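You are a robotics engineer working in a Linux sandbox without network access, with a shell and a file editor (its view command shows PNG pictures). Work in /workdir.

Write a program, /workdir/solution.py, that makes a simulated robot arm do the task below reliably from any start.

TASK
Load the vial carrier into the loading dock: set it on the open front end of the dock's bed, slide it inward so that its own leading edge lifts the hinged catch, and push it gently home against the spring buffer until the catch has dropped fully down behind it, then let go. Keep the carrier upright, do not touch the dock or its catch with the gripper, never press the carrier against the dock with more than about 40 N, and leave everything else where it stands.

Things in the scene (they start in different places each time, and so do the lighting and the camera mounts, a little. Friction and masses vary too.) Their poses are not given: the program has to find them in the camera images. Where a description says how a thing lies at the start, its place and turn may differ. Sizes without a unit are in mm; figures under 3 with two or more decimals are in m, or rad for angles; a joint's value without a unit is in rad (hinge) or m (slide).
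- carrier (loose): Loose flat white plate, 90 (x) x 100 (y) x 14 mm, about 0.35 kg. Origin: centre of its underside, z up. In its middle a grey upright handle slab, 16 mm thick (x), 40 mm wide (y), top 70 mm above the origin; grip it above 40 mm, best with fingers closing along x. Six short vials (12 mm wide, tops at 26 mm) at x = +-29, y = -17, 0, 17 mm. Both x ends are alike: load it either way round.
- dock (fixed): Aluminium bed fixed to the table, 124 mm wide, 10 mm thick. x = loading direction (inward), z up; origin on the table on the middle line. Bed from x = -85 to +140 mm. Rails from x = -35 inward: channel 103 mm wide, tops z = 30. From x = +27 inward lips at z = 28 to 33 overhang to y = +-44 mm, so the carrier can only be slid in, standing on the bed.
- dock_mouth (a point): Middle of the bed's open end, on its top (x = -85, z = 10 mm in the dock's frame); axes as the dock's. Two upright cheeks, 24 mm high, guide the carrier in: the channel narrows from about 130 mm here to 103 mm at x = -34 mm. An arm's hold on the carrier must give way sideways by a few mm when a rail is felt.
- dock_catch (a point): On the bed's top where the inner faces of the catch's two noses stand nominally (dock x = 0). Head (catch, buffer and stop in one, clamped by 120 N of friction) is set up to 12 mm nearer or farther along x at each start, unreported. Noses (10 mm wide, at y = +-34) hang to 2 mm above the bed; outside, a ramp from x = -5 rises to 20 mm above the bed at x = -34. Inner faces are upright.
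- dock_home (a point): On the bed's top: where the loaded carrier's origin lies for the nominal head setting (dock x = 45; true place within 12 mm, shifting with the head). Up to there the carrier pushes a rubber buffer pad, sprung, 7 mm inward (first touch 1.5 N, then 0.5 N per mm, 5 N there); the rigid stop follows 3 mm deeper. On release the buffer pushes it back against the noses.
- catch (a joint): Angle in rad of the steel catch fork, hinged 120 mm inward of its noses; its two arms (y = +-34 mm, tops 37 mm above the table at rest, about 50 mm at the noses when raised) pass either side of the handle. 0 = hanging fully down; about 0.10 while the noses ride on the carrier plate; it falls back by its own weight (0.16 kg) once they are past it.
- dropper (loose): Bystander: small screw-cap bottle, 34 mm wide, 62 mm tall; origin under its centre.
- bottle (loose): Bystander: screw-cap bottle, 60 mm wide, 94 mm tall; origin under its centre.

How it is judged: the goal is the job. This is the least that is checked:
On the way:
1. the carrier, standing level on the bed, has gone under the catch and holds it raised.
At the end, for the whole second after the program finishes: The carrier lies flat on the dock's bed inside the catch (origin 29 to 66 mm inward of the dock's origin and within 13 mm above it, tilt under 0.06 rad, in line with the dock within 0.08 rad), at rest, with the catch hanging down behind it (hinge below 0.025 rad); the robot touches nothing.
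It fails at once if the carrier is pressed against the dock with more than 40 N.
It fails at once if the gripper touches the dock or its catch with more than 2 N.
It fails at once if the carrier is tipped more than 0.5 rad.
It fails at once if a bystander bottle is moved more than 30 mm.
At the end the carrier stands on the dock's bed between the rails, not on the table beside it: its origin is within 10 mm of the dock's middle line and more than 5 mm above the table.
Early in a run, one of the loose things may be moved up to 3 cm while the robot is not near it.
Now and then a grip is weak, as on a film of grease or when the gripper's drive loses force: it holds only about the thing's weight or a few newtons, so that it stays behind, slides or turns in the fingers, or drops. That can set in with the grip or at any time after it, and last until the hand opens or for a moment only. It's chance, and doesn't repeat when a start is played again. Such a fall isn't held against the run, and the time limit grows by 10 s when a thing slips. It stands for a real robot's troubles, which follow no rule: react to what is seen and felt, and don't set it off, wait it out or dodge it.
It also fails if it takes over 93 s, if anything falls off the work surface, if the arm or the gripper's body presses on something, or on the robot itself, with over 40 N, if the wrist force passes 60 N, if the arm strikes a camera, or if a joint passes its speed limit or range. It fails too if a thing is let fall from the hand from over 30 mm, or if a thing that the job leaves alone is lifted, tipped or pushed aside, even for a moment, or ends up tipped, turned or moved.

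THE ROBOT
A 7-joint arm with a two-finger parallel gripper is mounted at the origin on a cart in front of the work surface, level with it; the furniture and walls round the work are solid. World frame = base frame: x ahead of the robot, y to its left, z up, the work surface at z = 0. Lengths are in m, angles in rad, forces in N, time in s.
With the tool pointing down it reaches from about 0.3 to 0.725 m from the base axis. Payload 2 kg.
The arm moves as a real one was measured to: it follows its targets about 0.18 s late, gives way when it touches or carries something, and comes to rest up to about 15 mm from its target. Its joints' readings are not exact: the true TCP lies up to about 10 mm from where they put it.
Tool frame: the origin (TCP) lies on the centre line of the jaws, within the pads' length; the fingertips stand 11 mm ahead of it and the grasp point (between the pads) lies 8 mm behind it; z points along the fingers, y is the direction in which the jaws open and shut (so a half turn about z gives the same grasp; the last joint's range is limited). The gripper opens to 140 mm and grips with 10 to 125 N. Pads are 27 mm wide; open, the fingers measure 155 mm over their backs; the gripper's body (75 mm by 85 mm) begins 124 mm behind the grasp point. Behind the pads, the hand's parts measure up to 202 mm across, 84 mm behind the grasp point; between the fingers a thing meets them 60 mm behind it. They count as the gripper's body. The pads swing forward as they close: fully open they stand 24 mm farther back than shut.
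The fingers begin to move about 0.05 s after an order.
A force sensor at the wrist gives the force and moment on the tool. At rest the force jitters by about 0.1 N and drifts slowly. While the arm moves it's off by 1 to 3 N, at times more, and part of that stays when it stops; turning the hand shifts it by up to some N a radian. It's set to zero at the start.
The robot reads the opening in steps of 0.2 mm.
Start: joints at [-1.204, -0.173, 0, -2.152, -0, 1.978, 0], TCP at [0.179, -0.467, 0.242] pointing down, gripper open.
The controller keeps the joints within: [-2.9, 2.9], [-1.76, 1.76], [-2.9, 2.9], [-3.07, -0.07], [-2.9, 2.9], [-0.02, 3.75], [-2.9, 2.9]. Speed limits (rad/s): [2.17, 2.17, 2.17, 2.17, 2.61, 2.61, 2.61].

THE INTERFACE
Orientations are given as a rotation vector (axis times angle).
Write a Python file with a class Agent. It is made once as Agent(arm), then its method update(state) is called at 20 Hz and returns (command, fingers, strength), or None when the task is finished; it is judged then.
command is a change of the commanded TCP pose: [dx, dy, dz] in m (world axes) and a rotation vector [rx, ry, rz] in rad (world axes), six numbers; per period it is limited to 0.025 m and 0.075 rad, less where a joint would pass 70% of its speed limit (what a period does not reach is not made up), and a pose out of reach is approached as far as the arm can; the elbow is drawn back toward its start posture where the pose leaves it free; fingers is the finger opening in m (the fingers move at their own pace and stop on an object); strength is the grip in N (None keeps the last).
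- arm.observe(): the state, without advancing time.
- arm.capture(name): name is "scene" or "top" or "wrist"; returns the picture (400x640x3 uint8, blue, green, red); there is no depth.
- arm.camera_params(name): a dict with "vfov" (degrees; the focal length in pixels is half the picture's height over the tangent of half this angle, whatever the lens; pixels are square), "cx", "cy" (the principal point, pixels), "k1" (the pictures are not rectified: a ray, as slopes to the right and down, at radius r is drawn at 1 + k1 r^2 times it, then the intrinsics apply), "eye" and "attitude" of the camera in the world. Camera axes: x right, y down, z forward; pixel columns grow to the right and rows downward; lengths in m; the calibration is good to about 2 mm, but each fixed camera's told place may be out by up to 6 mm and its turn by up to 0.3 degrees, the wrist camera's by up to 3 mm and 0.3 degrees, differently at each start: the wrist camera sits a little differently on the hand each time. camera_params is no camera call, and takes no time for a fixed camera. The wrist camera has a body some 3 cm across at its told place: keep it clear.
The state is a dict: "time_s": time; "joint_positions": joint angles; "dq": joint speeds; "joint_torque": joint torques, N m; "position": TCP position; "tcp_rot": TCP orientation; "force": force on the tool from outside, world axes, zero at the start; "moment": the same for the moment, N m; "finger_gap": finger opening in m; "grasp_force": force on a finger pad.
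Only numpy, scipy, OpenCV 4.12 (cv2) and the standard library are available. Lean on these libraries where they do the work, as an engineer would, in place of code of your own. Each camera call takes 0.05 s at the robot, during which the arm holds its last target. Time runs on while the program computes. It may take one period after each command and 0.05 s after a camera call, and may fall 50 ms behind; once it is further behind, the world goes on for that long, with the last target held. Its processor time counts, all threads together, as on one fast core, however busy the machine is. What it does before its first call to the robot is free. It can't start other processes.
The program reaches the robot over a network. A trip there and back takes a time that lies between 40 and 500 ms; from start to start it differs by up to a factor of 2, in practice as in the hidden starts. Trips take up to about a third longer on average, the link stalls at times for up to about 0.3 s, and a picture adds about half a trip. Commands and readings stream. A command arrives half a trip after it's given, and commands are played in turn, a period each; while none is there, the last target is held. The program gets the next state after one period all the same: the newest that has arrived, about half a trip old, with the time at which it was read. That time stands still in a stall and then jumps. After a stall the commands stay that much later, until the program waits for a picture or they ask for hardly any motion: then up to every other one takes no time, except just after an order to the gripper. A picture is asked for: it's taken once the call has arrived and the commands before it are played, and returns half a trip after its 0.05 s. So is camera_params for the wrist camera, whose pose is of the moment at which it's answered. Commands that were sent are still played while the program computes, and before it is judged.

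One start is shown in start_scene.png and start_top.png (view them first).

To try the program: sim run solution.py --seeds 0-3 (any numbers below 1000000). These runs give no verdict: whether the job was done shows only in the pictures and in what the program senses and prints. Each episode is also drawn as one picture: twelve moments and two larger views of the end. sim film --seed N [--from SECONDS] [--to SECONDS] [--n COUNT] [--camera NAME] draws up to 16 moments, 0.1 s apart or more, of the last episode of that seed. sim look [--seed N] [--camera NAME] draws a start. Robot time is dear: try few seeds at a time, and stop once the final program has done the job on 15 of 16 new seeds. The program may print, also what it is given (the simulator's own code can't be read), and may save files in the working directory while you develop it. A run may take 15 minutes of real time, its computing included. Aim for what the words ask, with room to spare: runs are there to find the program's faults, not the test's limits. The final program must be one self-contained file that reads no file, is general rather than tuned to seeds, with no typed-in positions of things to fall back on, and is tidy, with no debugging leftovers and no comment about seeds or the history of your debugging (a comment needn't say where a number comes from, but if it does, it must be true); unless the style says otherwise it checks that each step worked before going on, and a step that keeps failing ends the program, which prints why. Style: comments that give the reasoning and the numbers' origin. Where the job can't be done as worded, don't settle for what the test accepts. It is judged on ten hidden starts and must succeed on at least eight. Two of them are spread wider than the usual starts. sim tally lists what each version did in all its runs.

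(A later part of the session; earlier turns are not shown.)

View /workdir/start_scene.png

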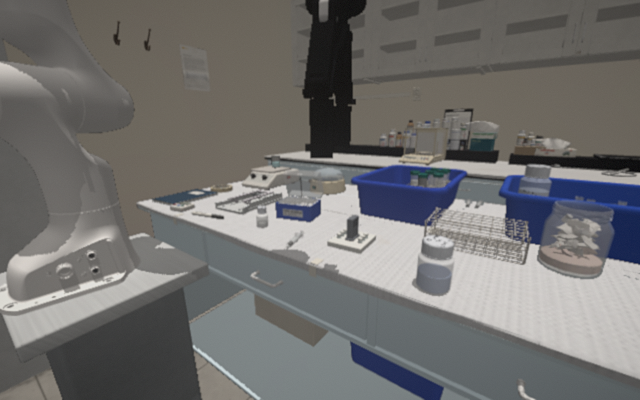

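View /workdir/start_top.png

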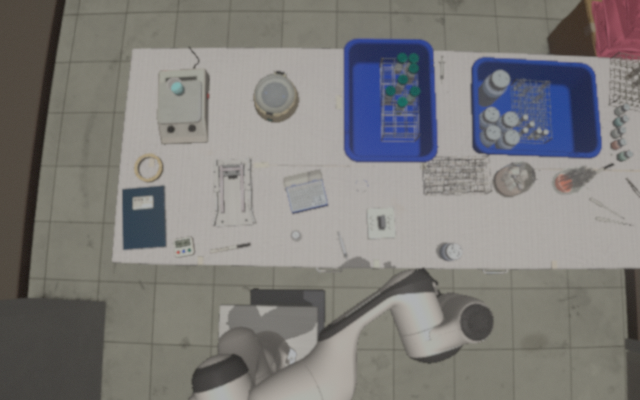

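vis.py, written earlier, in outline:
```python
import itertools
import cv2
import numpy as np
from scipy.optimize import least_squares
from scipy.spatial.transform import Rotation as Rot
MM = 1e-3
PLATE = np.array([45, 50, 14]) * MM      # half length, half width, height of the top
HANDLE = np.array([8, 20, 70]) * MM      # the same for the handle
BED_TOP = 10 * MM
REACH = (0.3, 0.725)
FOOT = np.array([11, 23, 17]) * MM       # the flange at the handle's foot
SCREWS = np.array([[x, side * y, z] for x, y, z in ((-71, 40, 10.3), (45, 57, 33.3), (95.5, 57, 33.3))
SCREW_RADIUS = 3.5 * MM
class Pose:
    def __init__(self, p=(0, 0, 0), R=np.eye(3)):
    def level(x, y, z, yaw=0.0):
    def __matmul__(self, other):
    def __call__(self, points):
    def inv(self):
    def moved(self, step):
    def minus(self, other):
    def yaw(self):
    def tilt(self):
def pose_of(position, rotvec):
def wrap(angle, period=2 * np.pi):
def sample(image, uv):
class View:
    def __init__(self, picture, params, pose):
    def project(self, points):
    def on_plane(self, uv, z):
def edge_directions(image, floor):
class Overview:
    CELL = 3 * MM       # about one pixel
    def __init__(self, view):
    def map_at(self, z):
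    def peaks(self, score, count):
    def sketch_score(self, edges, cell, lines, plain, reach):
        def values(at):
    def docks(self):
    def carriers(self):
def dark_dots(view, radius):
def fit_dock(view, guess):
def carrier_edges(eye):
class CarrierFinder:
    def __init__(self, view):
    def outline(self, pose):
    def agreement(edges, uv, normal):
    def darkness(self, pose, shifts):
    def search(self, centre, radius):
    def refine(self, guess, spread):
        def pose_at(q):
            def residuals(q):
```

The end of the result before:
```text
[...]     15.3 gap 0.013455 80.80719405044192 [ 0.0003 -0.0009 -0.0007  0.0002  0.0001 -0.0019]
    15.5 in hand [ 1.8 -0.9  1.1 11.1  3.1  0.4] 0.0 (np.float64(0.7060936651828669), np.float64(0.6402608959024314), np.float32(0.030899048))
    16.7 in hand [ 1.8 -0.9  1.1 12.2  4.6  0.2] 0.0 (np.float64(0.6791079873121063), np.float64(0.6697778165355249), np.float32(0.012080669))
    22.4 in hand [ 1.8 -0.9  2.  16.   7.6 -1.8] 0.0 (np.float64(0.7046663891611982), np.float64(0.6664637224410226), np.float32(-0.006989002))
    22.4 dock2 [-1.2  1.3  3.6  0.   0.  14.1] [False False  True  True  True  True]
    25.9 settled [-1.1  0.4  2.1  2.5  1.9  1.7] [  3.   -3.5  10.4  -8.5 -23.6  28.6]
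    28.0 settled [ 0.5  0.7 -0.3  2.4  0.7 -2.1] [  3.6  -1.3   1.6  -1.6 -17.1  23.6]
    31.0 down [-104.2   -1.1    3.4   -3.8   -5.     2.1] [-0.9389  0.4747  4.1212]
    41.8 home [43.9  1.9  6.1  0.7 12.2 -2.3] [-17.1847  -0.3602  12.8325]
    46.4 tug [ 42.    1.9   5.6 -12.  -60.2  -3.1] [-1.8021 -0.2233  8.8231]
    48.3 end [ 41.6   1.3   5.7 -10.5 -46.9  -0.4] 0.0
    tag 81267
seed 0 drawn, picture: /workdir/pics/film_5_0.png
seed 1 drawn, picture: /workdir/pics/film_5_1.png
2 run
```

```bash
cd /workdir; cat > an.py <<'E'
import sys,pickle
from vis import *
np.set_printoptions(precision=1,suppress=True,linewidth=200,floatmode='fixed',sign=' ')
d=pickle.load(open(f'd/r_{sys.argv[1]}.pkl','rb')); t0,t1,k=map(float,sys.argv[2:5])
for s in d['log'][::int(k)]:
    if not t0<=s['time_s']<=t1: continue
    D=Pose(*s['dock']) if s['dock'] else Pose(); T=pose_of(s['position'],s['tcp_rot']); S=Pose(*s['sent'])
    z=s['zero'] if s['zero'] is not None else 0
    print('%.2f'%s['time_s'],D.inv()(T.p)*1e3,'sent-tcp',(S.minus(T).reshape(2,3)@D.R).ravel()*1e3,'F',(s['force']-z)@D.R,'M',s['moment']@D.R*10,'%.1f %.0f'%(s['finger_gap']*1e3,s['grasp_force']))
I=[p[1] for p in d['pics'][1:]]; I+=[I[0]*0]*(-len(I)%3)
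cv2.imwrite('m.png',np.vstack([np.hstack(I[i:i+3]) for i in range(0,len(I),3)]))
E
python3 an.py 83505 22 56 6
```

View /workdir/m.png

View /workdir/pics/film_5_0.png

```text
22.29 [-109.5    0.9   98.3] sent-tcp [  5.3  -0.3   7.2  -8.7 -27.8 -10.1] F [ 4.4 -1.1 -4.1] M [-1.2 -2.9 -0.0] 13.3 80
22.59 [-109.2    1.5   99.0] sent-tcp [  5.1  -0.9   6.4  -8.8 -25.9 -10.3] F [ 4.6 -1.0 -3.4] M [-1.2 -2.9 -0.0] 13.3 80
22.89 [-108.9    1.3   99.6] sent-tcp [  4.8  -0.7   5.9  -8.5 -24.9 -10.1] F [ 4.8 -0.6 -3.7] M [-1.1 -2.9  0.0] 13.3 80
23.19 [-108.8    1.3  100.0] sent-tcp [  4.6  -0.7   5.5  -8.3 -24.2 -10.0] F [ 4.5 -1.2 -3.7] M [-1.4 -2.8  0.1] 13.3 80
23.49 [-108.6    1.3  100.4] sent-tcp [  4.5  -0.7   5.1  -8.2 -23.5 -10.0] F [ 4.7 -0.7 -3.7] M [-1.3 -2.8 -0.1] 13.3 80
23.79 [-108.5    1.3  100.6] sent-tcp [  4.4  -0.7   4.8  -8.1 -23.0  -9.9] F [ 4.4 -1.1 -3.7] M [-1.2 -2.6 -0.0] 13.3 80
24.56 [-107.8   -0.4   96.6] sent-tcp [  3.6   1.2  -0.6 -25.5 -20.1  -4.6] F [ 4.7 -1.4 -3.4] M [-1.2 -2.9  0.1] 13.3 80
24.86 [-110.5    0.7   92.8] sent-tcp [  6.4   0.0   3.2  -8.0 -21.9 -10.1] F [ 4.8 -0.7 -4.1] M [-0.2 -2.6  0.1] 13.3 80
25.16 [-110.5    0.4   92.1] sent-tcp [  6.3   0.4   3.9  -7.0 -22.5  -9.4] F [ 4.6 -1.5 -3.9] M [-0.6 -2.7 -0.0] 13.3 80
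25.47 [-110.4    0.3   92.3] sent-tcp [  6.2   0.5   3.7  -7.1 -22.2  -9.2] F [ 4.6 -1.1 -4.0] M [-0.5 -2.6 -0.0] 13.3 80
25.76 [-110.4    0.3   92.4] sent-tcp [  6.2   0.5   3.6  -7.1 -22.1  -9.3] F [ 4.5 -1.0 -3.9] M [-0.5 -2.8  0.0] 13.3 80
26.06 [-110.3    0.3   92.5] sent-tcp [  6.2   0.5   3.6  -7.1 -21.9  -9.2] F [ 4.4 -1.3 -3.5] M [-0.6 -2.7  0.0] 13.3 80
26.36 [-110.4    0.3   92.5] sent-tcp [  6.2   0.5   3.6  -7.1 -22.0  -9.2] F [ 4.5 -1.2 -3.8] M [-0.5 -2.8 -0.0] 13.3 80
26.66 [-110.4    0.3   92.4] sent-tcp [  7.7  -0.0   3.9 -16.1 -22.6 -15.9] F [ 4.4 -1.0 -3.6] M [-0.5 -2.7 -0.0] 13.3 80
26.92 [-110.2   -0.6   92.2] sent-tcp [  9.7   0.4   4.7 -22.4 -21.1 -21.0] F [ 4.5 -1.2 -4.0] M [-0.4 -2.8 -0.0] 13.3 80
27.26 [-110.2   -1.7   91.3] sent-tcp [ 11.8   1.6   6.4 -19.9 -17.8 -19.2] F [ 4.8 -0.8 -4.3] M [ 0.3 -2.6  0.0] 13.3 80
27.56 [-109.8   -2.7   91.0] sent-tcp [ 13.5   3.2   7.8 -16.4 -13.3 -15.3] F [ 4.7 -1.2 -4.2] M [ 0.2 -2.5  0.0] 13.3 80
27.87 [-107.0   -1.8   91.6] sent-tcp [ 11.9   3.0   6.4 -13.6  -5.7  -9.9] F [ 4.4 -1.8 -4.0] M [ 0.4 -2.4 -0.0] 13.3 80
28.16 [-103.7   -0.3   92.4] sent-tcp [  7.9   1.3  -9.5 -14.6   2.1  -6.4] F [ 4.9 -1.1 -4.2] M [ 0.4 -2.5  0.1] 13.3 80
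28.42 [-103.8   -0.2   89.7] sent-tcp [  6.6   0.8 -15.0 -13.7   0.9  -3.7] F [ 3.8 -1.5 -2.9] M [ 0.6 -2.8  0.1] 13.3 80
28.76 [-106.6   -1.3   74.0] sent-tcp [  9.4   1.9   0.6  -7.8 -17.5  -3.4] F [ 4.4 -1.2 -4.2] M [ 0.8 -3.4  0.1] 13.3 80
29.06 [-107.0   -1.3   68.4] sent-tcp [  9.9   2.0   6.1  -4.8 -26.7  -1.9] F [ 4.6 -1.2 -3.6] M [ 0.6 -3.5  0.1] 13.3 80
29.36 [-106.9   -1.1   68.5] sent-tcp [ 10.2   1.9   6.0  -1.1 -35.6   0.5] F [ 4.7 -1.6 -4.1] M [ 0.6 -3.3 -0.1] 13.3 80
29.66 [-104.9   -0.3   69.0] sent-tcp [  8.1   0.9   5.2   0.1 -37.7   1.9] F [ 4.8 -1.4 -4.7] M [ 0.5 -3.3 -0.1] 13.3 80
29.96 [-102.2    0.8   69.7] sent-tcp [  3.7  -1.1   3.9  -1.1 -33.1   2.4] F [ 4.7 -0.7 -4.3] M [ 0.5 -2.9  0.1] 13.3 80
30.15 [-100.8    1.4   70.1] sent-tcp [ -0.5  -3.0   2.6  -2.2 -28.8   2.8] F [ 4.4 -1.5 -3.7] M [ 0.4 -2.9  0.0] 13.3 80
30.56 [-101.6    1.0   68.0] sent-tcp [ -2.6  -3.9   4.2  -3.5 -24.4   3.0] F [ 4.6 -1.6 -3.8] M [ 0.3 -2.5 -0.0] 13.3 80
30.85 [-103.8    0.0   65.6] sent-tcp [ -2.3  -3.7   7.6  -2.9 -24.9   3.7] F [ 4.9 -0.8 -3.8] M [ 0.4 -2.8  0.0] 13.3 80
31.16 [-105.9   -0.9   63.9] sent-tcp [ -0.7  -3.0  11.4  -1.0 -28.3   4.5] F [ 4.7 -1.0 -4.1] M [ 0.5 -2.9  0.0] 13.3 80
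31.46 [-106.4   -1.2   63.7] sent-tcp [ -0.2  -2.8  13.7  -0.0 -29.9   5.1] F [ 4.7 -1.2 -3.9] M [ 0.3 -3.0  0.0] 13.3 80
31.76 [-105.8   -0.9   65.6] sent-tcp [ -1.0  -3.1  11.0  -1.7 -26.0   5.4] F [-0.2  0.3  0.2] M [ 0.3 -2.7 -0.0] 13.3 80
32.06 [-105.3   -0.6   67.4] sent-tcp [ -2.0  -3.6   6.8  -3.9 -20.5   6.1] F [ 0.0  0.2  0.4] M [ 0.4 -2.7  0.1] 13.3 80
32.36 [-106.9   -1.5   66.1] sent-tcp [ -0.3  -2.7   5.7  -3.1 -21.5   7.0] F [ 0.1  0.0 -0.1] M [ 0.3 -2.7  0.1] 13.3 80
32.66 [-108.4   -2.1   65.1] sent-tcp [  1.9  -1.6   4.3  -1.8 -23.7   7.9] F [ 0.4 -0.4 -0.2] M [ 0.3 -2.7 -0.1] 13.3 80
32.95 [-109.2   -2.5   64.4] sent-tcp [  4.2  -0.5   2.6  -0.6 -25.8   8.8] F [-0.0 -0.2  0.0] M [ 0.4 -2.8  0.0] 13.3 80
33.26 [-108.9   -2.3   63.9] sent-tcp [  5.4   0.0   0.7  -1.6 -23.6   9.6] F [ 0.2 -0.0  0.2] M [ 0.4 -2.6  0.0] 13.3 80
33.56 [-108.2   -1.9   63.0] sent-tcp [  5.9   0.2  -0.8  -3.3 -20.0  10.4] F [ 0.3 -0.3  0.3] M [ 0.4 -2.7  0.0] 13.3 80
33.86 [-107.9   -1.7   60.1] sent-tcp [  6.5   0.3  -0.3  -4.1 -19.0  11.1] F [ 0.4 -0.2  0.3] M [ 0.3 -2.6 -0.0] 13.3 80
34.16 [-107.4   -1.4   58.1] sent-tcp [  6.9   0.4  -0.7  -5.2 -17.6  11.8] F [-0.2 -0.4  1.3] M [ 0.3 -2.6  0.0] 13.3 80
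34.46 [-106.7   -1.1   57.9] sent-tcp [  6.5   0.1  -2.9  -7.4 -13.6  12.6] F [-0.3 -0.5  2.8] M [ 0.2 -1.7  0.1] 13.3 80
34.76 [-106.1   -0.8   57.8] sent-tcp [  6.0  -0.2  -3.5  -8.6 -11.0  12.5] F [-0.4 -0.3  4.7] M [ 0.2 -1.0  0.1] 13.3 80
35.06 [-105.9   -0.7   57.7] sent-tcp [11.1 -0.4 -3.5 -9.5 -8.6 12.3] F [-0.7 -0.5  5.0] M [ 0.1 -1.1 -0.1] 13.3 80
35.36 [-105.1   -0.8   57.7] sent-tcp [ 20.8  -0.5  -3.5 -11.9  -4.1  13.9] F [-1.3 -0.2  5.4] M [ 1.2  0.4  0.1] 13.3 80
35.66 [-95.8  -0.4  57.6] sent-tcp [ 21.9  -1.1  -3.4 -15.3   4.3  22.7] F [-0.8 -0.1  5.2] M [ 0.1 -0.1  0.2] 13.3 80
35.96 [-83.3   1.4  57.5] sent-tcp [ 20.0  -3.8  -3.3 -19.3  16.5  32.2] F [-1.1 -0.2  5.9] M [-0.4  0.1  0.0] 13.3 80
36.26 [-72.9   1.8  57.8] sent-tcp [ 20.1  -5.8  -3.6 -19.1  18.7  31.9] F [-1.8 -0.2  4.7] M [ 0.9  0.0  0.2] 13.3 80
36.55 [-62.4   1.2  58.0] sent-tcp [ 20.1  -5.5  -3.8 -16.6  17.4  26.5] F [-0.9 -0.2  6.3] M [ 2.3  1.6  0.2] 13.3 80
36.86 [-53.4   0.3  58.5] sent-tcp [ 21.6  -4.6  -4.3 -11.3  10.2  21.5] F [-2.6 -0.7  6.2] M [ 3.1  2.9  0.2] 13.3 80
37.16 [-43.2  -0.3  58.6] sent-tcp [21.8 -3.9 -4.4 -7.6  7.0 19.5] F [-1.5 -0.4  6.2] M [ 2.0 -0.8  0.7] 13.3 80
37.46 [-30.6  -0.7  58.5] sent-tcp [19.8 -3.5 -4.3 -7.0 12.2 18.7] F [-1.4 -0.8  5.4] M [ 2.8  0.7  0.3] 13.3 80
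37.76 [-20.0  -1.2  58.5] sent-tcp [19.7 -3.0 -4.3 -4.9 15.0 18.4] F [-1.7 -0.3  5.8] M [ 3.9  1.2  0.2] 13.3 80
38.06 [-9.5 -1.3 58.6] sent-tcp [19.7 -3.0 -4.4 -2.1 16.3 17.8] F [-1.9  0.8  5.3] M [ 4.6  1.2  0.2] 13.3 80
38.36 [ 1.2 -1.4 58.7] sent-tcp [19.5 -2.9 -4.5  1.3 17.3 17.2] F [-1.7  0.3  5.8] M [ 6.2  1.1 -0.1] 13.3 80
38.66 [11.9 -1.5 58.8] sent-tcp [16.8 -2.8 -4.6  4.8 18.4 16.8] F [-2.2  1.2  5.2] M [ 7.6  1.6 -0.4] 13.3 80
38.96 [21.6 -1.6 58.8] sent-tcp [10.1 -2.7 -4.6  8.3 19.8 16.5] F [-1.2  2.1  5.9] M [ 8.6  1.4 -0.6] 13.3 80
39.26 [25.4 -1.7 58.9] sent-tcp [ 9.2 -2.6 -4.7  9.3 19.0 17.0] F [-2.1  1.7  5.4] M [ 8.4  1.8 -0.8] 13.3 80
39.57 [28.0 -1.8 59.0] sent-tcp [ 9.7 -2.5 -4.8  9.3 16.7 18.1] F [-2.4  2.0  5.7] M [ 8.2  2.3 -0.9] 13.3 80
39.85 [30.4 -1.8 59.0] sent-tcp [10.2 -2.4 -4.8  9.4 15.0 19.0] F [-2.1  1.8  6.2] M [ 8.2  2.8 -1.1] 13.3 80
40.16 [33.4 -1.8 59.0] sent-tcp [10.3 -2.4 -4.8  9.4 14.6 19.5] F [-2.5  2.0  5.8] M [ 8.1  3.0 -1.2] 13.3 80
40.46 [36.3 -1.9 59.0] sent-tcp [10.3 -2.4 -4.8  9.5 15.0 19.7] F [-2.2  2.7  6.0] M [ 8.4  3.1 -1.1] 13.3 80
40.76 [39.3 -1.9 59.0] sent-tcp [10.4 -2.4 -4.8  9.6 15.5 19.9] F [-2.3  2.4  6.2] M [ 8.5  2.8 -1.3] 13.3 80
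41.06 [42.3 -1.9 59.0] sent-tcp [10.4 -2.4 -4.8  9.7 15.7 20.0] F [-2.6  2.0  5.8] M [ 8.5  3.1 -1.4] 13.3 80
41.36 [44.6 -1.9 59.1] sent-tcp [11.1 -2.3 -4.9 10.1 13.8 19.8] F [-3.0  2.2  5.9] M [ 8.2  4.7 -1.4] 13.3 80
41.66 [44.9 -2.0 59.3] sent-tcp [13.7 -2.3 -5.1 11.3  6.2 20.0] F [-3.8  2.5  6.5] M [ 8.4  8.3 -1.4] 13.3 80
41.95 [45.7 -2.0 59.5] sent-tcp [15.9 -2.3 -5.3 12.1 -1.1 19.9] F [-4.3  1.8  6.9] M [ 8.3 10.4 -1.4] 13.3 80
42.26 [46.9 -2.0 59.5] sent-tcp [17.7 -2.3 -5.3 12.4 -5.9 20.0] F [-4.8  2.1  7.2] M [ 8.0 12.9 -1.5] 13.3 80
42.56 [48.0 -2.0 59.5] sent-tcp [19.7 -2.3 -5.3 12.3 -9.9 20.1] F [-5.7  1.9  7.4] M [ 7.5 14.7 -1.5] 13.3 80
42.86 [49.1 -2.0 59.5] sent-tcp [ 21.5  -2.3  -5.3  12.1 -13.4  20.2] F [-6.0  2.3  7.8] M [ 6.9 17.0 -1.3] 13.3 81
43.16 [50.3 -2.0 59.5] sent-tcp [ 23.4  -2.3  -5.3  11.8 -16.6  20.4] F [-6.7  2.0  8.0] M [ 6.5 19.3 -1.2] 13.3 81
43.46 [51.4 -2.0 59.6] sent-tcp [ 25.3  -2.3  -5.4  11.7 -20.4  20.6] F [-7.5  1.9  8.2] M [ 6.5 21.2 -1.2] 13.3 81
43.75 [53.1 -2.0 59.6] sent-tcp [ 26.6  -2.3  -5.4  11.5 -23.8  21.0] F [-8.4  1.7  9.0] M [ 6.1 23.9 -1.1] 13.3 81
44.06 [53.9 -2.0 59.7] sent-tcp [ 28.7  -2.3  -5.5  11.6 -28.2  21.2] F [-8.2  1.3  8.8] M [ 5.9 25.2 -1.1] 13.3 81
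44.35 [54.8 -2.0 59.7] sent-tcp [ 30.9  -2.3  -5.5  11.7 -32.5  21.4] F [-9.2  1.3  8.6] M [ 5.9 27.1 -1.2] 13.3 81
44.66 [55.4 -2.0 59.8] sent-tcp [ 33.2  -2.2  -5.6  12.1 -37.6  21.8] F [-9.5  1.4  9.2] M [ 5.6 30.3 -1.4] 13.3 81
44.96 [55.6 -2.0 59.9] sent-tcp [ 36.1  -2.2  -5.7  12.8 -44.4  22.1] F [-10.8   1.2   9.8] M [ 5.6 33.6 -1.4] 13.3 81
45.26 [55.8 -2.1 60.0] sent-tcp [ 38.9  -2.2  -5.8  13.7 -51.5  22.4] F [-11.6   1.0  10.2] M [ 5.4 37.0 -1.3] 13.3 81
45.56 [55.9 -2.1 60.0] sent-tcp [ 41.8  -2.2  -5.8  14.3 -58.4  22.7] F [-12.8   0.8  10.6] M [ 5.2 40.8 -1.4] 13.3 81
45.86 [56.0 -2.1 60.1] sent-tcp [ 44.7  -2.2  -5.9  14.8 -64.8  23.0] F [-13.7   1.1  11.0] M [ 5.0 44.0 -1.4] 13.3 81
46.16 [56.0 -2.1 60.1] sent-tcp [ 47.6  -2.2  -5.9  15.3 -71.0  23.3] F [-14.6   1.1  11.2] M [ 4.7 47.5 -1.4] 13.3 81
46.46 [56.1 -2.1 60.1] sent-tcp [ 50.5  -2.2  -5.9  15.7 -77.3  23.6] F [-15.4   1.0  11.8] M [ 4.6 50.6 -1.5] 13.3 81
46.76 [56.2 -2.1 60.2] sent-tcp [ 51.9  -2.2  -6.0  15.9 -80.3  23.8] F [-16.7   0.8  12.5] M [ 4.4 54.2 -1.6] 13.3 81
47.27 [56.3 -2.0 60.2] sent-tcp [ 50.4  -2.2  -6.0  15.7 -80.3  23.8] F [-16.9   0.7  12.7] M [ 4.1 56.1 -1.5] 13.3 81
47.57 [56.3 -2.0 60.2] sent-tcp [ 45.9  -2.2  -6.0  15.7 -80.3  23.8] F [-17.0   0.7  12.7] M [ 3.3 55.9 -1.5] 13.3 81
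47.87 [56.3 -2.0 60.2] sent-tcp [ 41.4  -2.3  -6.0  15.7 -80.3  23.8] F [-16.7   0.0  12.7] M [ 1.9 55.4 -1.7] 13.3 81
48.17 [56.2 -2.0 60.2] sent-tcp [ 37.0  -2.3  -6.0  15.7 -80.3  23.7] F [-16.7  -0.5  13.1] M [ 0.5 54.4 -1.8] 13.3 81
48.47 [56.1 -2.0 60.1] sent-tcp [ 32.6  -2.3  -5.9  15.8 -80.6  23.6] F [-15.9  -0.5  14.6] M [-0.5 51.9 -1.4] 13.3 81
48.77 [55.9 -2.0 60.0] sent-tcp [ 28.3  -2.3  -5.8  15.5 -80.1  23.5] F [-13.9  -0.4  13.5] M [ 0.3 44.4 -1.3] 13.3 81
49.07 [55.5 -1.9 59.7] sent-tcp [ 24.2  -2.4  -5.5  13.3 -74.1  23.2] F [-11.9  -0.4  13.5] M [-0.7 39.4 -1.3] 13.3 81
49.38 [55.0 -1.8 59.3] sent-tcp [ 20.2  -2.5  -5.1  10.4 -66.4  22.8] F [-10.7   0.0  12.9] M [-1.6 34.1 -1.3] 13.3 81
49.67 [54.6 -1.7 59.0] sent-tcp [ 16.1  -2.6  -4.8   7.7 -59.2  22.4] F [-9.3  0.0 11.7] M [-2.6 29.4 -1.3] 13.3 81
49.97 [54.1 -1.6 58.6] sent-tcp [ 12.1  -2.7  -4.4   5.0 -51.9  22.0] F [-8.0  0.1 11.0] M [-3.6 24.2 -1.2] 13.3 81
50.27 [53.6 -1.5 58.3] sent-tcp [  8.1  -2.7  -4.1   2.3 -44.8  21.6] F [-6.4  0.2 10.6] M [-4.1 19.6 -1.5] 13.3 81
50.58 [53.2 -1.5 58.3] sent-tcp [  3.9  -2.7  -4.1  -0.2 -37.6  21.3] F [-4.4  0.2 10.2] M [-5.0 15.1 -1.4] 13.3 81
50.87 [52.7 -1.7 58.5] sent-tcp [  0.0  -2.6  -4.3  -1.9 -32.6  20.9] F [-3.1  0.7 10.1] M [-3.8 13.0 -0.5] 13.3 80
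51.17 [51.2 -1.7 58.6] sent-tcp [ -3.0  -2.6  -4.4  -2.8 -30.4  20.1] F [-2.3  0.2  9.8] M [-3.6 12.0 -0.4] 13.3 80
51.47 [50.3 -1.7 58.8] sent-tcp [ -2.1  -2.6  -4.6  -4.7 -24.8  19.2] F [-0.8  0.8  9.5] M [-3.5  7.4 -1.5] 13.3 80
51.77 [50.0 -1.7 59.0] sent-tcp [ -1.9  -2.6  -4.8  -6.0 -20.8  19.0] F [-0.5  0.8  9.4] M [-3.1  6.5 -1.8] 13.3 80
52.07 [49.0 -2.1 54.9] sent-tcp [ -0.8  -2.2  -0.7  -7.9 -14.9  18.6] F [-0.1 -0.1  3.8] M [-0.3 -1.2 -0.1] 56.0 0
52.37 [49.1 -2.1 54.7] sent-tcp [ -0.9  -2.2  15.1  -8.2 -14.0  18.6] F [-0.1 -0.3  3.5] M [-0.2 -1.1 -0.0] 56.0 0
52.67 [51.0 -1.4 60.2] sent-tcp [ -2.8  -2.9  49.6 -10.8  -6.8  18.6] F [ 0.9  0.8  2.6] M [-0.0 -1.6  0.0] 56.0 0
52.97 [50.1 -1.7 99.4] sent-tcp [ -1.9  -2.6  14.8 -14.2   2.4  18.8] F [-0.3 -0.5  5.5] M [-0.2 -1.1  0.0] 56.0 0
```

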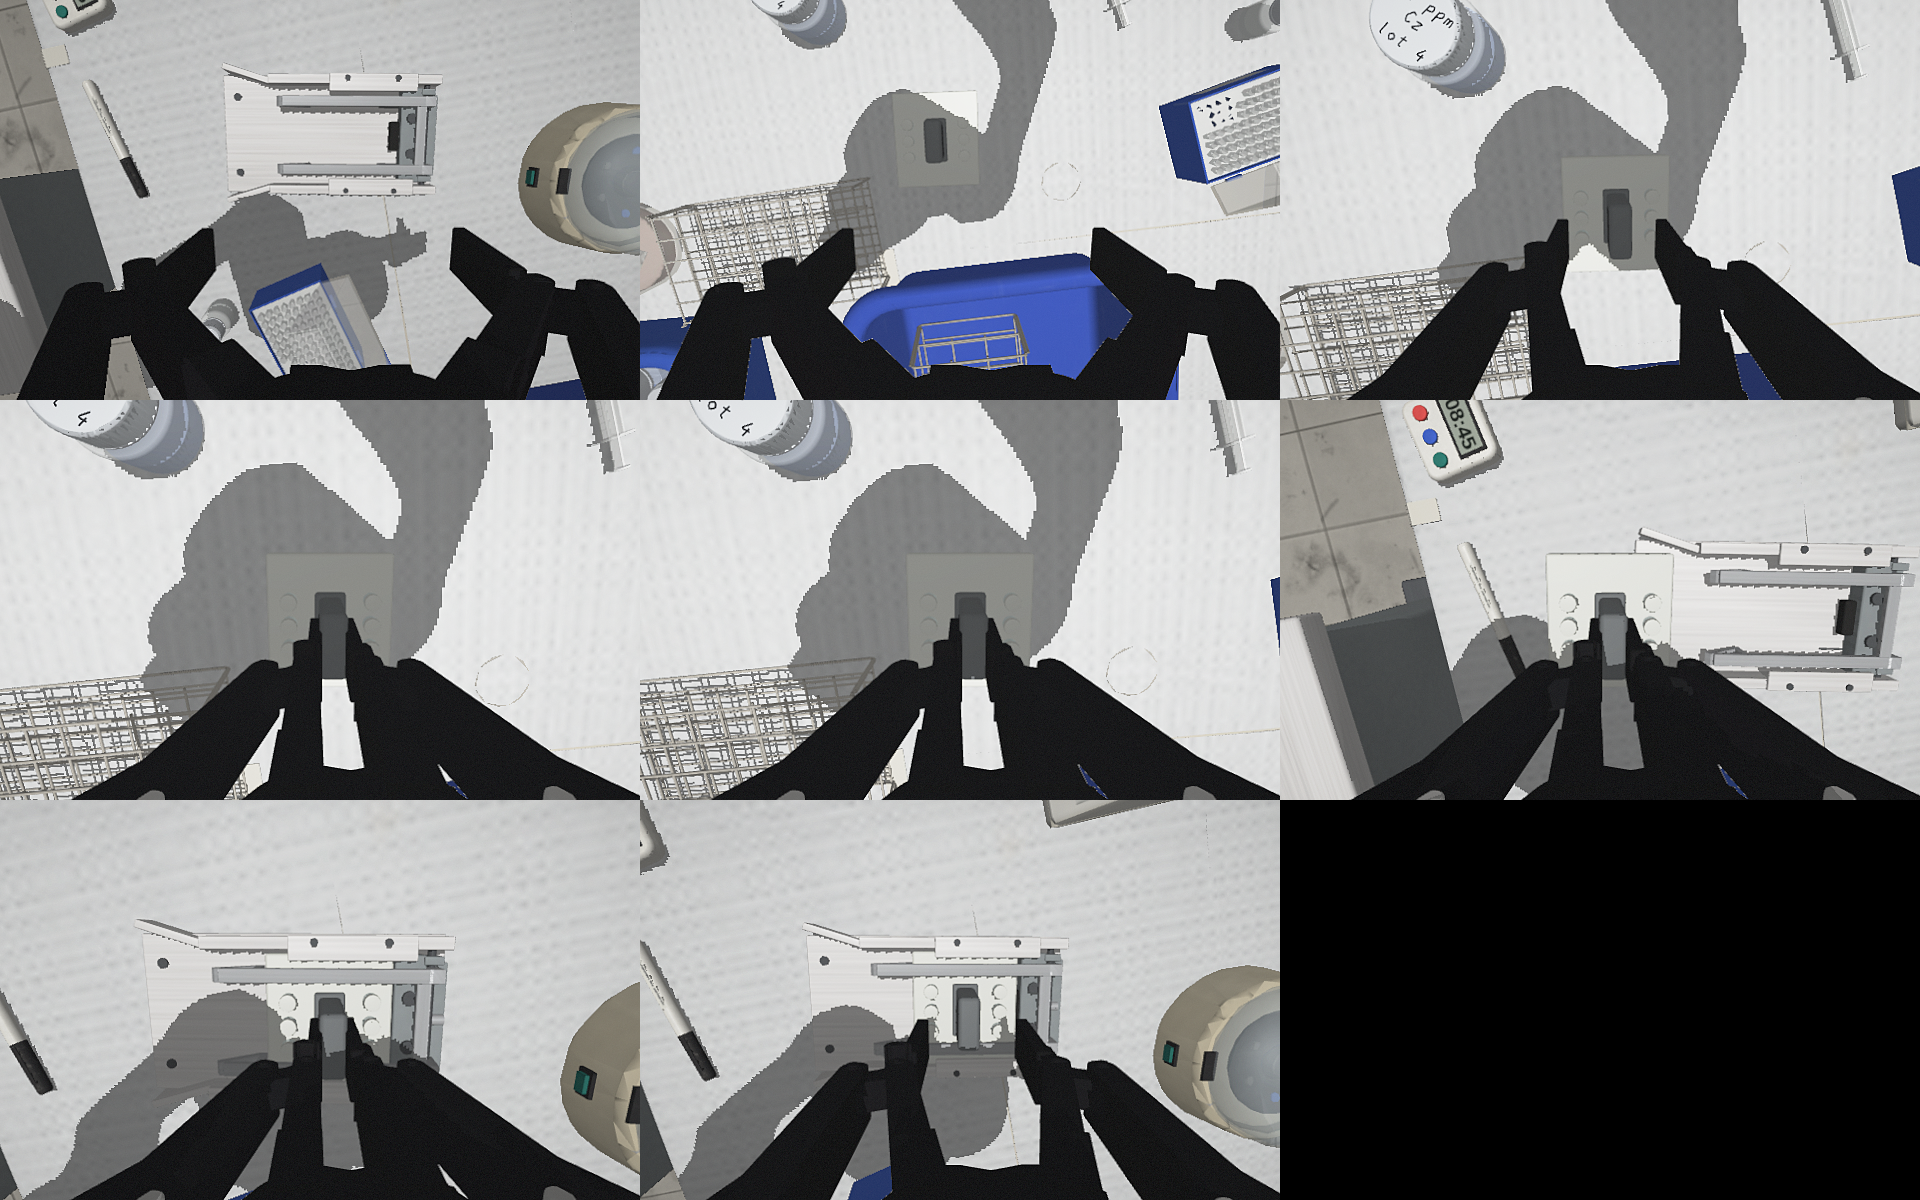

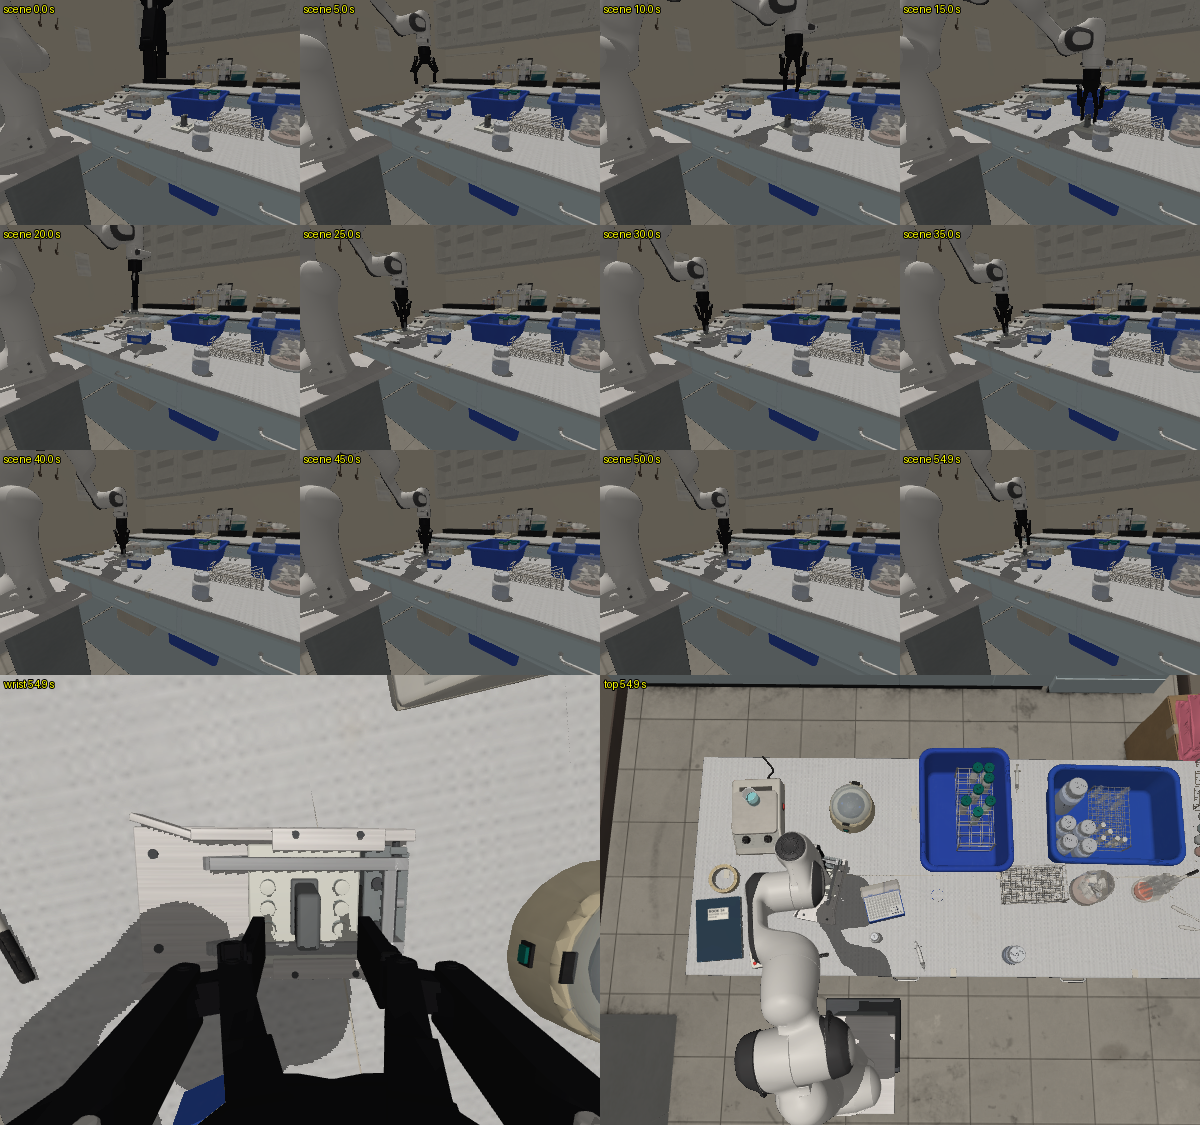

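```bash
cd /workdir; cat > cal.py <<'E'
import pickle,glob
import vis
from vis import *
np.set_printoptions(precision=2,suppress=True,linewidth=200)
O=[]
for f in sorted(glob.glob('d/r_*.pkl')):
    d=pickle.load(open(f,'rb')); D=Pose(*d['log'][-1]['dock'])
    for n,im,st in d['pics'][1:]:
        v=View(im,d['lens'],pose_of(st['position'],st['tcp_rot'])@Pose(*d['mount']))
        if np.linalg.norm(v.pose.p[:2]-D.p[:2])>.2: continue
        p=fit_dock(v,D)
        if p is None: continue
        hit,fun,dots=DBG['dock']; uv=v.project(p(SCREWS[hit]))-fun.reshape(-1,2); O.append((f,v,p,hit,uv))
        print(f,v.pose.p[2].round(3),hit*1,p.p*1e3,round(p.yaw,3),fun)
def M(a): return np.array([[x,s*y,z] for x,y,z in ((a[0],a[1],a[4]),(a[2],57,33.3),(a[3],57,33.3)) for s in (1,-1)])*MM
def res(x):
    r=[]
    for k,(f,v,p,hit,uv) in enumerate(O):
        q=x[4+6*k:][:6]; r+=list((v.project(p.moved(q*MM)(M([x[0],x[1],45,x[2],x[3]])[hit]))-uv).ravel())+list(q[3:5]/8*.15)
    return np.array(r)
s=least_squares(res,np.r_[-71,40,95.5,10.3,np.zeros(6*len(O))],loss='soft_l1',f_scale=.2); print(s.x[:4],s.fun.std())
for k,(f,v,p,hit,uv) in enumerate(O): q=p.moved(s.x[4+6*k:][:6]*MM); print(f,v.pose.p[2].round(3),q.p*1e3,round(q.yaw,3),s.x[4+6*k:][3:5])
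E
OMP_NUM_THREADS=1 python3 cal.py; python3 an.py 81267 0 20 5
```

```text
d/r_81267.pkl 0.397 [1 1 1 1 1 1] [599.68 100.68   0.44] 0.309 [-0.49  0.28  0.   -0.29  0.08  0.12  0.13 -0.02  0.28  0.12 -0.12 -0.27]
d/r_81267.pkl 0.308 [0 0 1 1 1 1] [598.46 101.96   4.03] 0.323 [ 0.03  0.4  -0.06  0.31  0.24 -0.32 -0.23 -0.4 ]
d/r_81267.pkl 0.276 [1 1 1 1 1 0] [598.47 103.71   2.26] 0.313 [-1.11  0.46 -0.09 -0.44  0.06  0.28  0.22 -0.98  0.28  0.15]
d/r_81267.pkl 0.327 [1 1 1 1 1 0] [598.03 103.14   2.06] 0.312 [-0.64  0.4  -0.01 -0.31  0.08  0.13  0.07 -0.56  0.26  0.17]
d/r_83505.pkl 0.401 [1 1 1 1 1 1] [547.61  86.68  -0.29] -0.202 [-0.24  0.28 -0.09 -0.44  0.16  0.14  0.28  0.09  0.02 -0.04 -0.13 -0.11]
d/r_83505.pkl 0.316 [0 0 1 1 1 1] [547.38  89.19   3.94] -0.196 [ 0.22  0.21 -0.03  0.25 -0.03 -0.3  -0.16 -0.17]
d/r_83505.pkl 0.276 [1 1 1 0 1 0] [547.36  89.72   1.08] -0.201 [-0.43  0.59  0.02 -0.67  0.61  0.08 -0.12 -0.08]
d/r_83505.pkl 0.33 [1 1 1 1 1 1] [546.65  89.75   1.95] -0.202 [-0.39  0.49 -0.23 -0.17  0.4   0.19  0.13 -0.18  0.24  0.08 -0.2  -0.38]
[-70.94  40.45  95.56   7.98] 0.0943641641364022
d/r_81267.pkl 0.397 [599.57 100.37   0.92] 0.308 [-14.57  -3.89]
d/r_81267.pkl 0.308 [599.03 102.25   2.95] 0.314 [-14.36  -8.82]
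d/r_81267.pkl 0.276 [598.41 103.21   3.02] 0.312 [-19.43  -3.71]
d/r_81267.pkl 0.327 [597.95 102.68   2.64] 0.311 [-16.61  -2.58]
d/r_83505.pkl 0.401 [547.35  86.61   0.4 ] -0.202 [-5.51  2.64]
d/r_83505.pkl 0.316 [547.94  89.08   2.9 ] -0.2 [-9.21 -4.6 ]
d/r_83505.pkl 0.276 [547.14  89.51   3.17] -0.202 [-11.05  -3.21]
d/r_83505.pkl 0.33 [546.37  89.67   2.67] -0.201 [-6.43  1.12]
0.00 [ 179.5 -467.1  243.1] sent-tcp [ 0.5  0.6 -0.1  0.0  0.0 -0.0] F [ 0.0  0.0  0.0] M [ 0.0 -0.1  0.0] 140.0 0
0.73 [ 179.5 -467.1  243.1] sent-tcp [16.2 18.9 -1.9  0.1  0.0 -0.6] F [-0.1  0.1 -0.1] M [ 0.0 -0.2 -0.1] 140.0 0
0.98 [ 186.1 -463.8  242.6] sent-tcp [ 44.1  55.9  -5.4  -0.2  -2.0 -11.8] F [-0.4 -0.8  0.2] M [-1.1  1.0 -0.1] 140.0 0
1.23 [ 215.2 -436.0  238.5] sent-tcp [ 63.8  85.1  -7.0  -5.7 -12.8 -23.4] F [-0.9 -0.0 -0.2] M [-1.1  0.4  0.2] 140.0 0
1.48 [ 262.4 -382.3  235.1] sent-tcp [ 75.0  99.6 -10.4 -10.8 -16.7 -30.5] F [ 0.8  0.5  0.7] M [-0.8 -0.2  0.1] 140.0 0
1.73 [ 319.0 -314.7  229.8] sent-tcp [ 81.9 106.1 -12.4  -9.5 -17.0 -34.8] F [-0.3  0.7 -1.3] M [-0.6 -0.3  0.0] 140.0 0
1.98 [ 379.0 -240.0  223.0] sent-tcp [ 85.8 106.0 -13.2  -0.4 -14.7 -36.5] F [-0.5  0.1  0.1] M [-0.3 -0.8 -0.0] 140.0 0
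2.23 [ 430.4 -165.8  215.3] sent-tcp [ 94.1 101.7 -12.4  20.7  -7.5 -34.7] F [ 3.4  2.0 -0.9] M [ 0.5 -0.0  0.1] 140.0 0
2.48 [487.4 -89.2 208.3] sent-tcp [ 88.3  84.6 -11.4   9.8   6.6 -28.0] F [ 0.3  0.3 -0.8] M [ 0.8 -0.5  0.0] 140.0 0
2.73 [542.5 -25.0 202.6] sent-tcp [ 70.9  64.5 -10.1   7.9  10.6 -27.0] F [-0.1 -0.5  1.4] M [ 0.7 -0.5 -0.1] 140.0 0
2.98 [ 589.1   26.1  195.9] sent-tcp [ 44.2  36.7  -5.7  -1.3  19.6 -25.5] F [-0.6  0.6 -0.7] M [ 0.6 -0.7 -0.0] 140.0 0
3.23 [ 617.6   58.9  190.9] sent-tcp [ 17.5   6.0  -0.9 -11.3  14.5 -20.5] F [ 1.3  1.2 -1.5] M [ 0.6 -1.0  0.1] 140.0 0
3.48 [ 629.2   68.1  188.1] sent-tcp [  6.0  -3.2   1.9 -14.5   9.0 -16.1] F [ 0.8  0.6 -0.4] M [ 0.2 -0.7  0.2] 140.0 0
3.73 [ 631.8   64.2  188.4] sent-tcp [  3.3   0.7   1.6  -4.0   9.4 -11.6] F [ 0.2  0.4 -0.5] M [ 0.2 -0.5  0.1] 140.0 0
3.98 [ 633.0   62.3  187.8] sent-tcp [  2.2   2.7   2.2   5.6  10.1 -10.5] F [-0.4  0.6 -0.6] M [ 0.4 -0.2 -0.0] 140.0 0
4.22 [ 633.8   60.5  187.0] sent-tcp [ 1.3  4.4  3.0 14.1 10.3 -8.9] F [ 0.2  0.2 -0.5] M [ 0.4 -0.3  0.0] 140.0 0
4.48 [ 634.3   60.5  186.4] sent-tcp [ 0.8  4.5  3.6 15.5  9.6 -3.7] F [-0.2  0.3 -0.1] M [ 0.5 -0.4 -0.0] 140.0 0
4.72 [ 634.7   60.7  186.0] sent-tcp [  0.5   4.2   4.0  15.8   9.0   1.2] F [ 0.0  0.2 -0.0] M [ 0.6 -0.4 -0.1] 140.0 0
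4.98 [ 635.0   60.9  185.6] sent-tcp [  0.1   4.0   4.4  16.1   8.4   6.0] F [-0.3 -0.4  0.3] M [ 0.5 -0.5 -0.1] 140.0 0
5.73 [ 22.1 -48.5 184.7] sent-tcp [-4.5 -2.5  4.8 19.0  2.2  1.3] F [-0.0  0.3  0.3] M [ 0.2 -0.5 -0.2] 140.0 0
5.98 [ 21.7 -50.2 184.5] sent-tcp [-33.4 -35.3   5.0  18.6   1.3 -58.8] F [-1.2  0.8 -0.1] M [ 1.3 -0.7 -0.2] 140.0 0
6.22 [ 12.6 -72.7 186.0] sent-tcp [ -72.5  -69.5    3.5   19.0   -1.7 -122.0] F [ 0.9  2.8  0.8] M [ 1.5 -1.8 -0.0] 140.0 0
6.48 [ -29.6 -126.0  187.8] sent-tcp [ -89.8  -86.4    1.8   16.2  -20.3 -160.2] F [-0.4  0.2 -1.6] M [ 1.2 -1.6 -0.0] 140.0 0
6.73 [ -89.3 -196.4  189.7] sent-tcp [ -93.5  -90.5   -0.1   14.0  -27.3 -175.6] F [-2.7 -2.6  2.2] M [ 0.5 -1.6 -0.2] 140.0 0
6.98 [-157.0 -270.1  189.9] sent-tcp [ -85.3  -86.9   -0.3   11.4  -29.9 -169.6] F [-3.1 -0.6 -0.3] M [ 0.0 -1.0 -0.2] 140.0 0
7.23 [-222.1 -336.8  190.1] sent-tcp [ -68.5  -76.9   -0.6    8.9  -28.7 -143.1] F [-3.4 -1.6 -2.5] M [-0.2 -1.3 -0.5] 140.0 0
7.48 [-282.8 -389.1  190.8] sent-tcp [-37.0 -59.1  -1.2   7.7 -21.1 -89.6] F [-4.0 -0.6  0.8] M [-0.2 -0.1 -0.4] 140.0 0
7.73 [-319.6 -430.4  190.9] sent-tcp [ -5.5 -24.0  -1.3  13.6 -14.0 -18.5] F [-5.9 -1.0  1.8] M [-0.5 -0.1 -0.5] 140.0 0
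7.98 [-332.1 -450.5  188.6] sent-tcp [  7.0  -3.9   0.9  17.8 -13.7  14.6] F [-4.9 -0.3  0.7] M [-0.4 -0.3 -0.5] 140.0 0
8.22 [-329.7 -451.7  188.5] sent-tcp [  4.5  -2.7   1.1  18.3 -12.7  12.0] F [-4.4  0.7  0.0] M [ 0.5 -1.0 -0.6] 140.0 0
8.47 [-328.3 -451.3  188.8] sent-tcp [  3.1  -3.1   0.8  17.3 -10.2  10.3] F [-4.4  0.4 -0.1] M [ 0.3 -0.8 -0.3] 140.0 0
8.72 [-328.0 -451.3  188.6] sent-tcp [ 2.9 -3.1  0.9 15.9 -8.0 10.6] F [-4.4  0.4 -0.0] M [ 0.3 -0.8 -0.4] 140.0 0
8.98 [-327.4 -451.1  188.5] sent-tcp [ 2.3 -3.3  1.0 14.7 -5.9 10.1] F [-4.7  0.6 -0.0] M [ 0.3 -0.8 -0.4] 140.0 0
9.22 [-327.0 -450.9  188.5] sent-tcp [ 1.8 -3.5  1.1 13.7 -4.0  9.8] F [-4.2  0.3  0.2] M [ 0.3 -0.6 -0.4] 140.0 0
9.48 [-326.5 -450.7  188.4] sent-tcp [ 1.4 -3.7  1.1 12.7 -2.2  9.5] F [-4.5  0.6  0.1] M [ 0.2 -0.6 -0.5] 140.0 0
10.32 [-325.8 -450.5  188.3] sent-tcp [ 5.3 -2.5  1.2 11.0  0.9  4.5] F [-4.6  0.4  0.2] M [ 0.3 -0.5 -0.4] 140.0 0
10.57 [-325.0 -450.2  188.5] sent-tcp [ 37.3   7.4   1.1  11.1   1.1 -28.8] F [-5.2  0.2 -0.7] M [-0.3  0.2 -0.4] 111.3 0
10.82 [-306.0 -443.4  189.6] sent-tcp [ 34.4   5.6  -1.5  10.2   6.0 -43.7] F [-5.6  2.1  0.5] M [-0.2  0.1 -0.2] 56.2 0
11.07 [-275.6 -432.8  189.1] sent-tcp [  3.9  -5.0 -37.7   8.0  10.2 -26.1] F [-4.4  1.2  1.5] M [ 0.7 -1.9 -0.4] 56.0 0
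11.32 [-272.3 -431.6  174.5] sent-tcp [  0.6  -6.2 -70.4  -2.8   2.8 -19.2] F [-4.4  2.1  1.1] M [ 0.1 -0.3 -0.5] 56.0 0
11.57 [-270.8 -435.8  129.7] sent-tcp [ -0.9  -2.0 -37.0  -5.6  -3.2 -18.1] F [-5.1 -0.2 -0.6] M [-0.2 -0.7 -0.3] 56.0 0
11.82 [-271.8 -436.2   92.2] sent-tcp [  0.1  -1.6   0.6 -10.2  -9.6 -17.7] F [-4.2  0.6 -1.3] M [-0.2 -0.9 -0.3] 56.0 0
12.38 [-271.7 -437.5   90.6] sent-tcp [  0.8   0.9  -5.1  -7.7  -8.2 -16.3] F [-4.5  0.0 -0.1] M [-0.3 -0.9 -0.4] 56.0 0
12.63 [-271.0 -437.4   90.4] sent-tcp [  0.1   1.0  -5.7  -6.7  -7.0 -16.7] F [-4.6  0.3  0.8] M [-0.2 -0.8 -0.5] 56.0 0
12.88 [-270.4 -435.8   88.0] sent-tcp [ -0.5  -0.6  -4.0  -8.0  -7.0 -20.0] F [-4.3  0.3 -0.0] M [-0.2 -1.0 -0.4] 56.0 0
13.13 [-270.4 -436.0   87.8] sent-tcp [ -0.8  -0.8  -5.1 -10.7  -8.3 -25.7] F [-4.4  0.4  0.4] M [-0.2 -0.8 -0.5] 56.0 0
13.38 [-270.5 -436.5   86.5] sent-tcp [ -0.8  -0.3  -8.4 -10.2  -7.9 -25.0] F [-4.4  0.8 -0.1] M [-0.3 -0.7 -0.4] 56.0 0
13.63 [-270.7 -436.5   84.4] sent-tcp [ -0.7  -0.2 -23.5  -8.6  -6.6 -21.5] F [-4.6  0.0 -0.1] M [-0.2 -0.7 -0.3] 56.0 0
13.88 [-271.3 -435.7   73.9] sent-tcp [  0.0  -1.1 -26.2  -5.9  -4.9 -18.4] F [-4.3 -0.6  0.4] M [-0.0 -0.6 -0.5] 56.0 0
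14.12 [-271.8 -435.2   55.7] sent-tcp [  0.5  -1.7  -8.6  -6.8  -6.2 -17.0] F [-4.3  0.5 -0.5] M [-0.1 -0.7 -0.5] 56.0 0
14.38 [-271.6 -435.4   48.9] sent-tcp [  0.5  -1.7  -1.5  -7.9  -6.8 -16.4] F [-5.0  0.4  0.2] M [-0.0 -0.6 -0.5] 56.0 0
14.63 [-271.4 -435.6   48.9] sent-tcp [  0.5  -1.9  -1.3  -7.6  -6.1 -15.4] F [-4.7  0.2 -0.2] M [-0.0 -0.7 -0.3] 56.0 0
14.88 [-271.2 -435.6   48.9] sent-tcp [  0.3  -1.9  -1.3  -7.6  -5.6 -15.4] F [-4.7  0.5 -0.1] M [-0.1 -0.7 -0.6] 55.2 0
15.13 [-270.7 -436.3   49.5] sent-tcp [ -0.2  -1.2  -1.9  -5.5  -3.7 -15.1] F [-5.4  1.3  2.0] M [ 3.2  0.5 -0.1] 13.5 81
15.68 [-270.7 -436.3   49.5] sent-tcp [ -0.2  -1.2   6.0  -5.8  -3.2 -14.8] F [-5.2  0.9  0.2] M [ 0.5  0.1 -0.2] 13.5 81
15.93 [-270.7 -436.3   49.6] sent-tcp [ -0.2  -1.1  23.1  -5.8  -3.1 -14.8] F [-4.9  0.4 -1.8] M [-1.4 -0.8 -0.3] 13.5 81
16.18 [-269.9 -436.6   54.8] sent-tcp [ -1.0  -0.9  17.8  -3.2  -0.7 -15.3] F [-5.3  1.4 -3.6] M [-0.3 -0.4 -0.4] 13.5 80
16.43 [-269.6 -436.6   62.8] sent-tcp [ -1.3  -0.9  11.3  -0.8   1.6 -15.4] F [-4.6  0.1 -3.3] M [-0.2 -0.3 -0.4] 13.5 80
17.00 [-269.8 -436.3   63.0] sent-tcp [ -1.1  -1.2  50.8  -1.7   1.4 -15.3] F [-4.7  0.5 -3.4] M [-0.4 -0.5 -0.4] 13.5 80
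17.25 [-270.4 -434.9   77.3] sent-tcp [ -0.5  -2.6  98.1  -6.2  -0.3 -15.4] F [-5.1  0.6 -6.8] M [-0.2 -0.2 -0.4] 13.5 80
17.50 [-268.7 -435.9  136.5] sent-tcp [ -2.1  -1.6  78.6  -4.5   4.3 -15.8] F [-3.8  0.6 -4.5] M [-0.7 -0.6 -0.5] 13.5 80
17.74 [-269.0 -434.4  194.1] sent-tcp [ 4.2 12.7 22.4 -0.8  9.7 12.3] F [-4.5  2.9 -2.1] M [-0.2 -0.0 -0.5] 13.5 80
18.00 [-267.1 -430.4  210.6] sent-tcp [ 23.7  64.4   5.8  -2.7  10.6 106.4] F [-5.6 -0.4 -3.5] M [-1.5  1.5 -0.5] 13.5 80
18.25 [-246.8 -399.7  207.0] sent-tcp [ 34.7 115.3   9.3 -18.7   5.8 198.4] F [-4.5 -1.6 -2.4] M [-3.7  0.8 -0.5] 13.5 80
18.49 [-214.6 -327.7  209.1] sent-tcp [ 37.9 135.6   7.0 -29.2  -6.7 243.8] F [-5.3  0.5 -1.9] M [-2.6 -0.3 -0.4] 13.5 81
18.74 [-181.0 -235.4  212.0] sent-tcp [ 37.9 131.0   4.0 -17.1 -19.5 233.2] F [-4.5 -1.1 -1.8] M [-1.1 -1.4 -0.3] 13.5 80
18.99 [-150.9 -142.8  211.3] sent-tcp [ 33.9 106.3   4.5  -3.1 -26.2 178.3] F [-2.4  1.7 -4.8] M [-0.2 -1.6 -0.2] 13.5 80
19.24 [-125.0  -63.9  210.3] sent-tcp [ 20.6  60.2   5.5   1.2 -24.9  90.8] F [ 1.6 -0.2 -3.7] M [ 0.8 -2.0 -0.2] 13.5 80
19.50 [-110.4  -13.5  210.2] sent-tcp [  6.4  10.9 -12.3   5.7 -21.7   1.4] F [ 0.5  1.9 -3.1] M [ 2.1 -2.1 -0.0] 13.5 80
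19.75 [-107.1   -2.8  207.9] sent-tcp [  3.1   0.2 -60.3   6.2 -16.8 -18.0] F [-0.6 -0.5 -1.9] M [ 0.2 -1.2 -0.1] 13.5 80
20.00 [-106.2   -3.4  172.5] sent-tcp [  2.2   0.8 -66.7  -4.0 -10.6 -14.2] F [-0.7 -0.3 -2.5] M [-1.1 -1.0  0.1] 13.5 80
```

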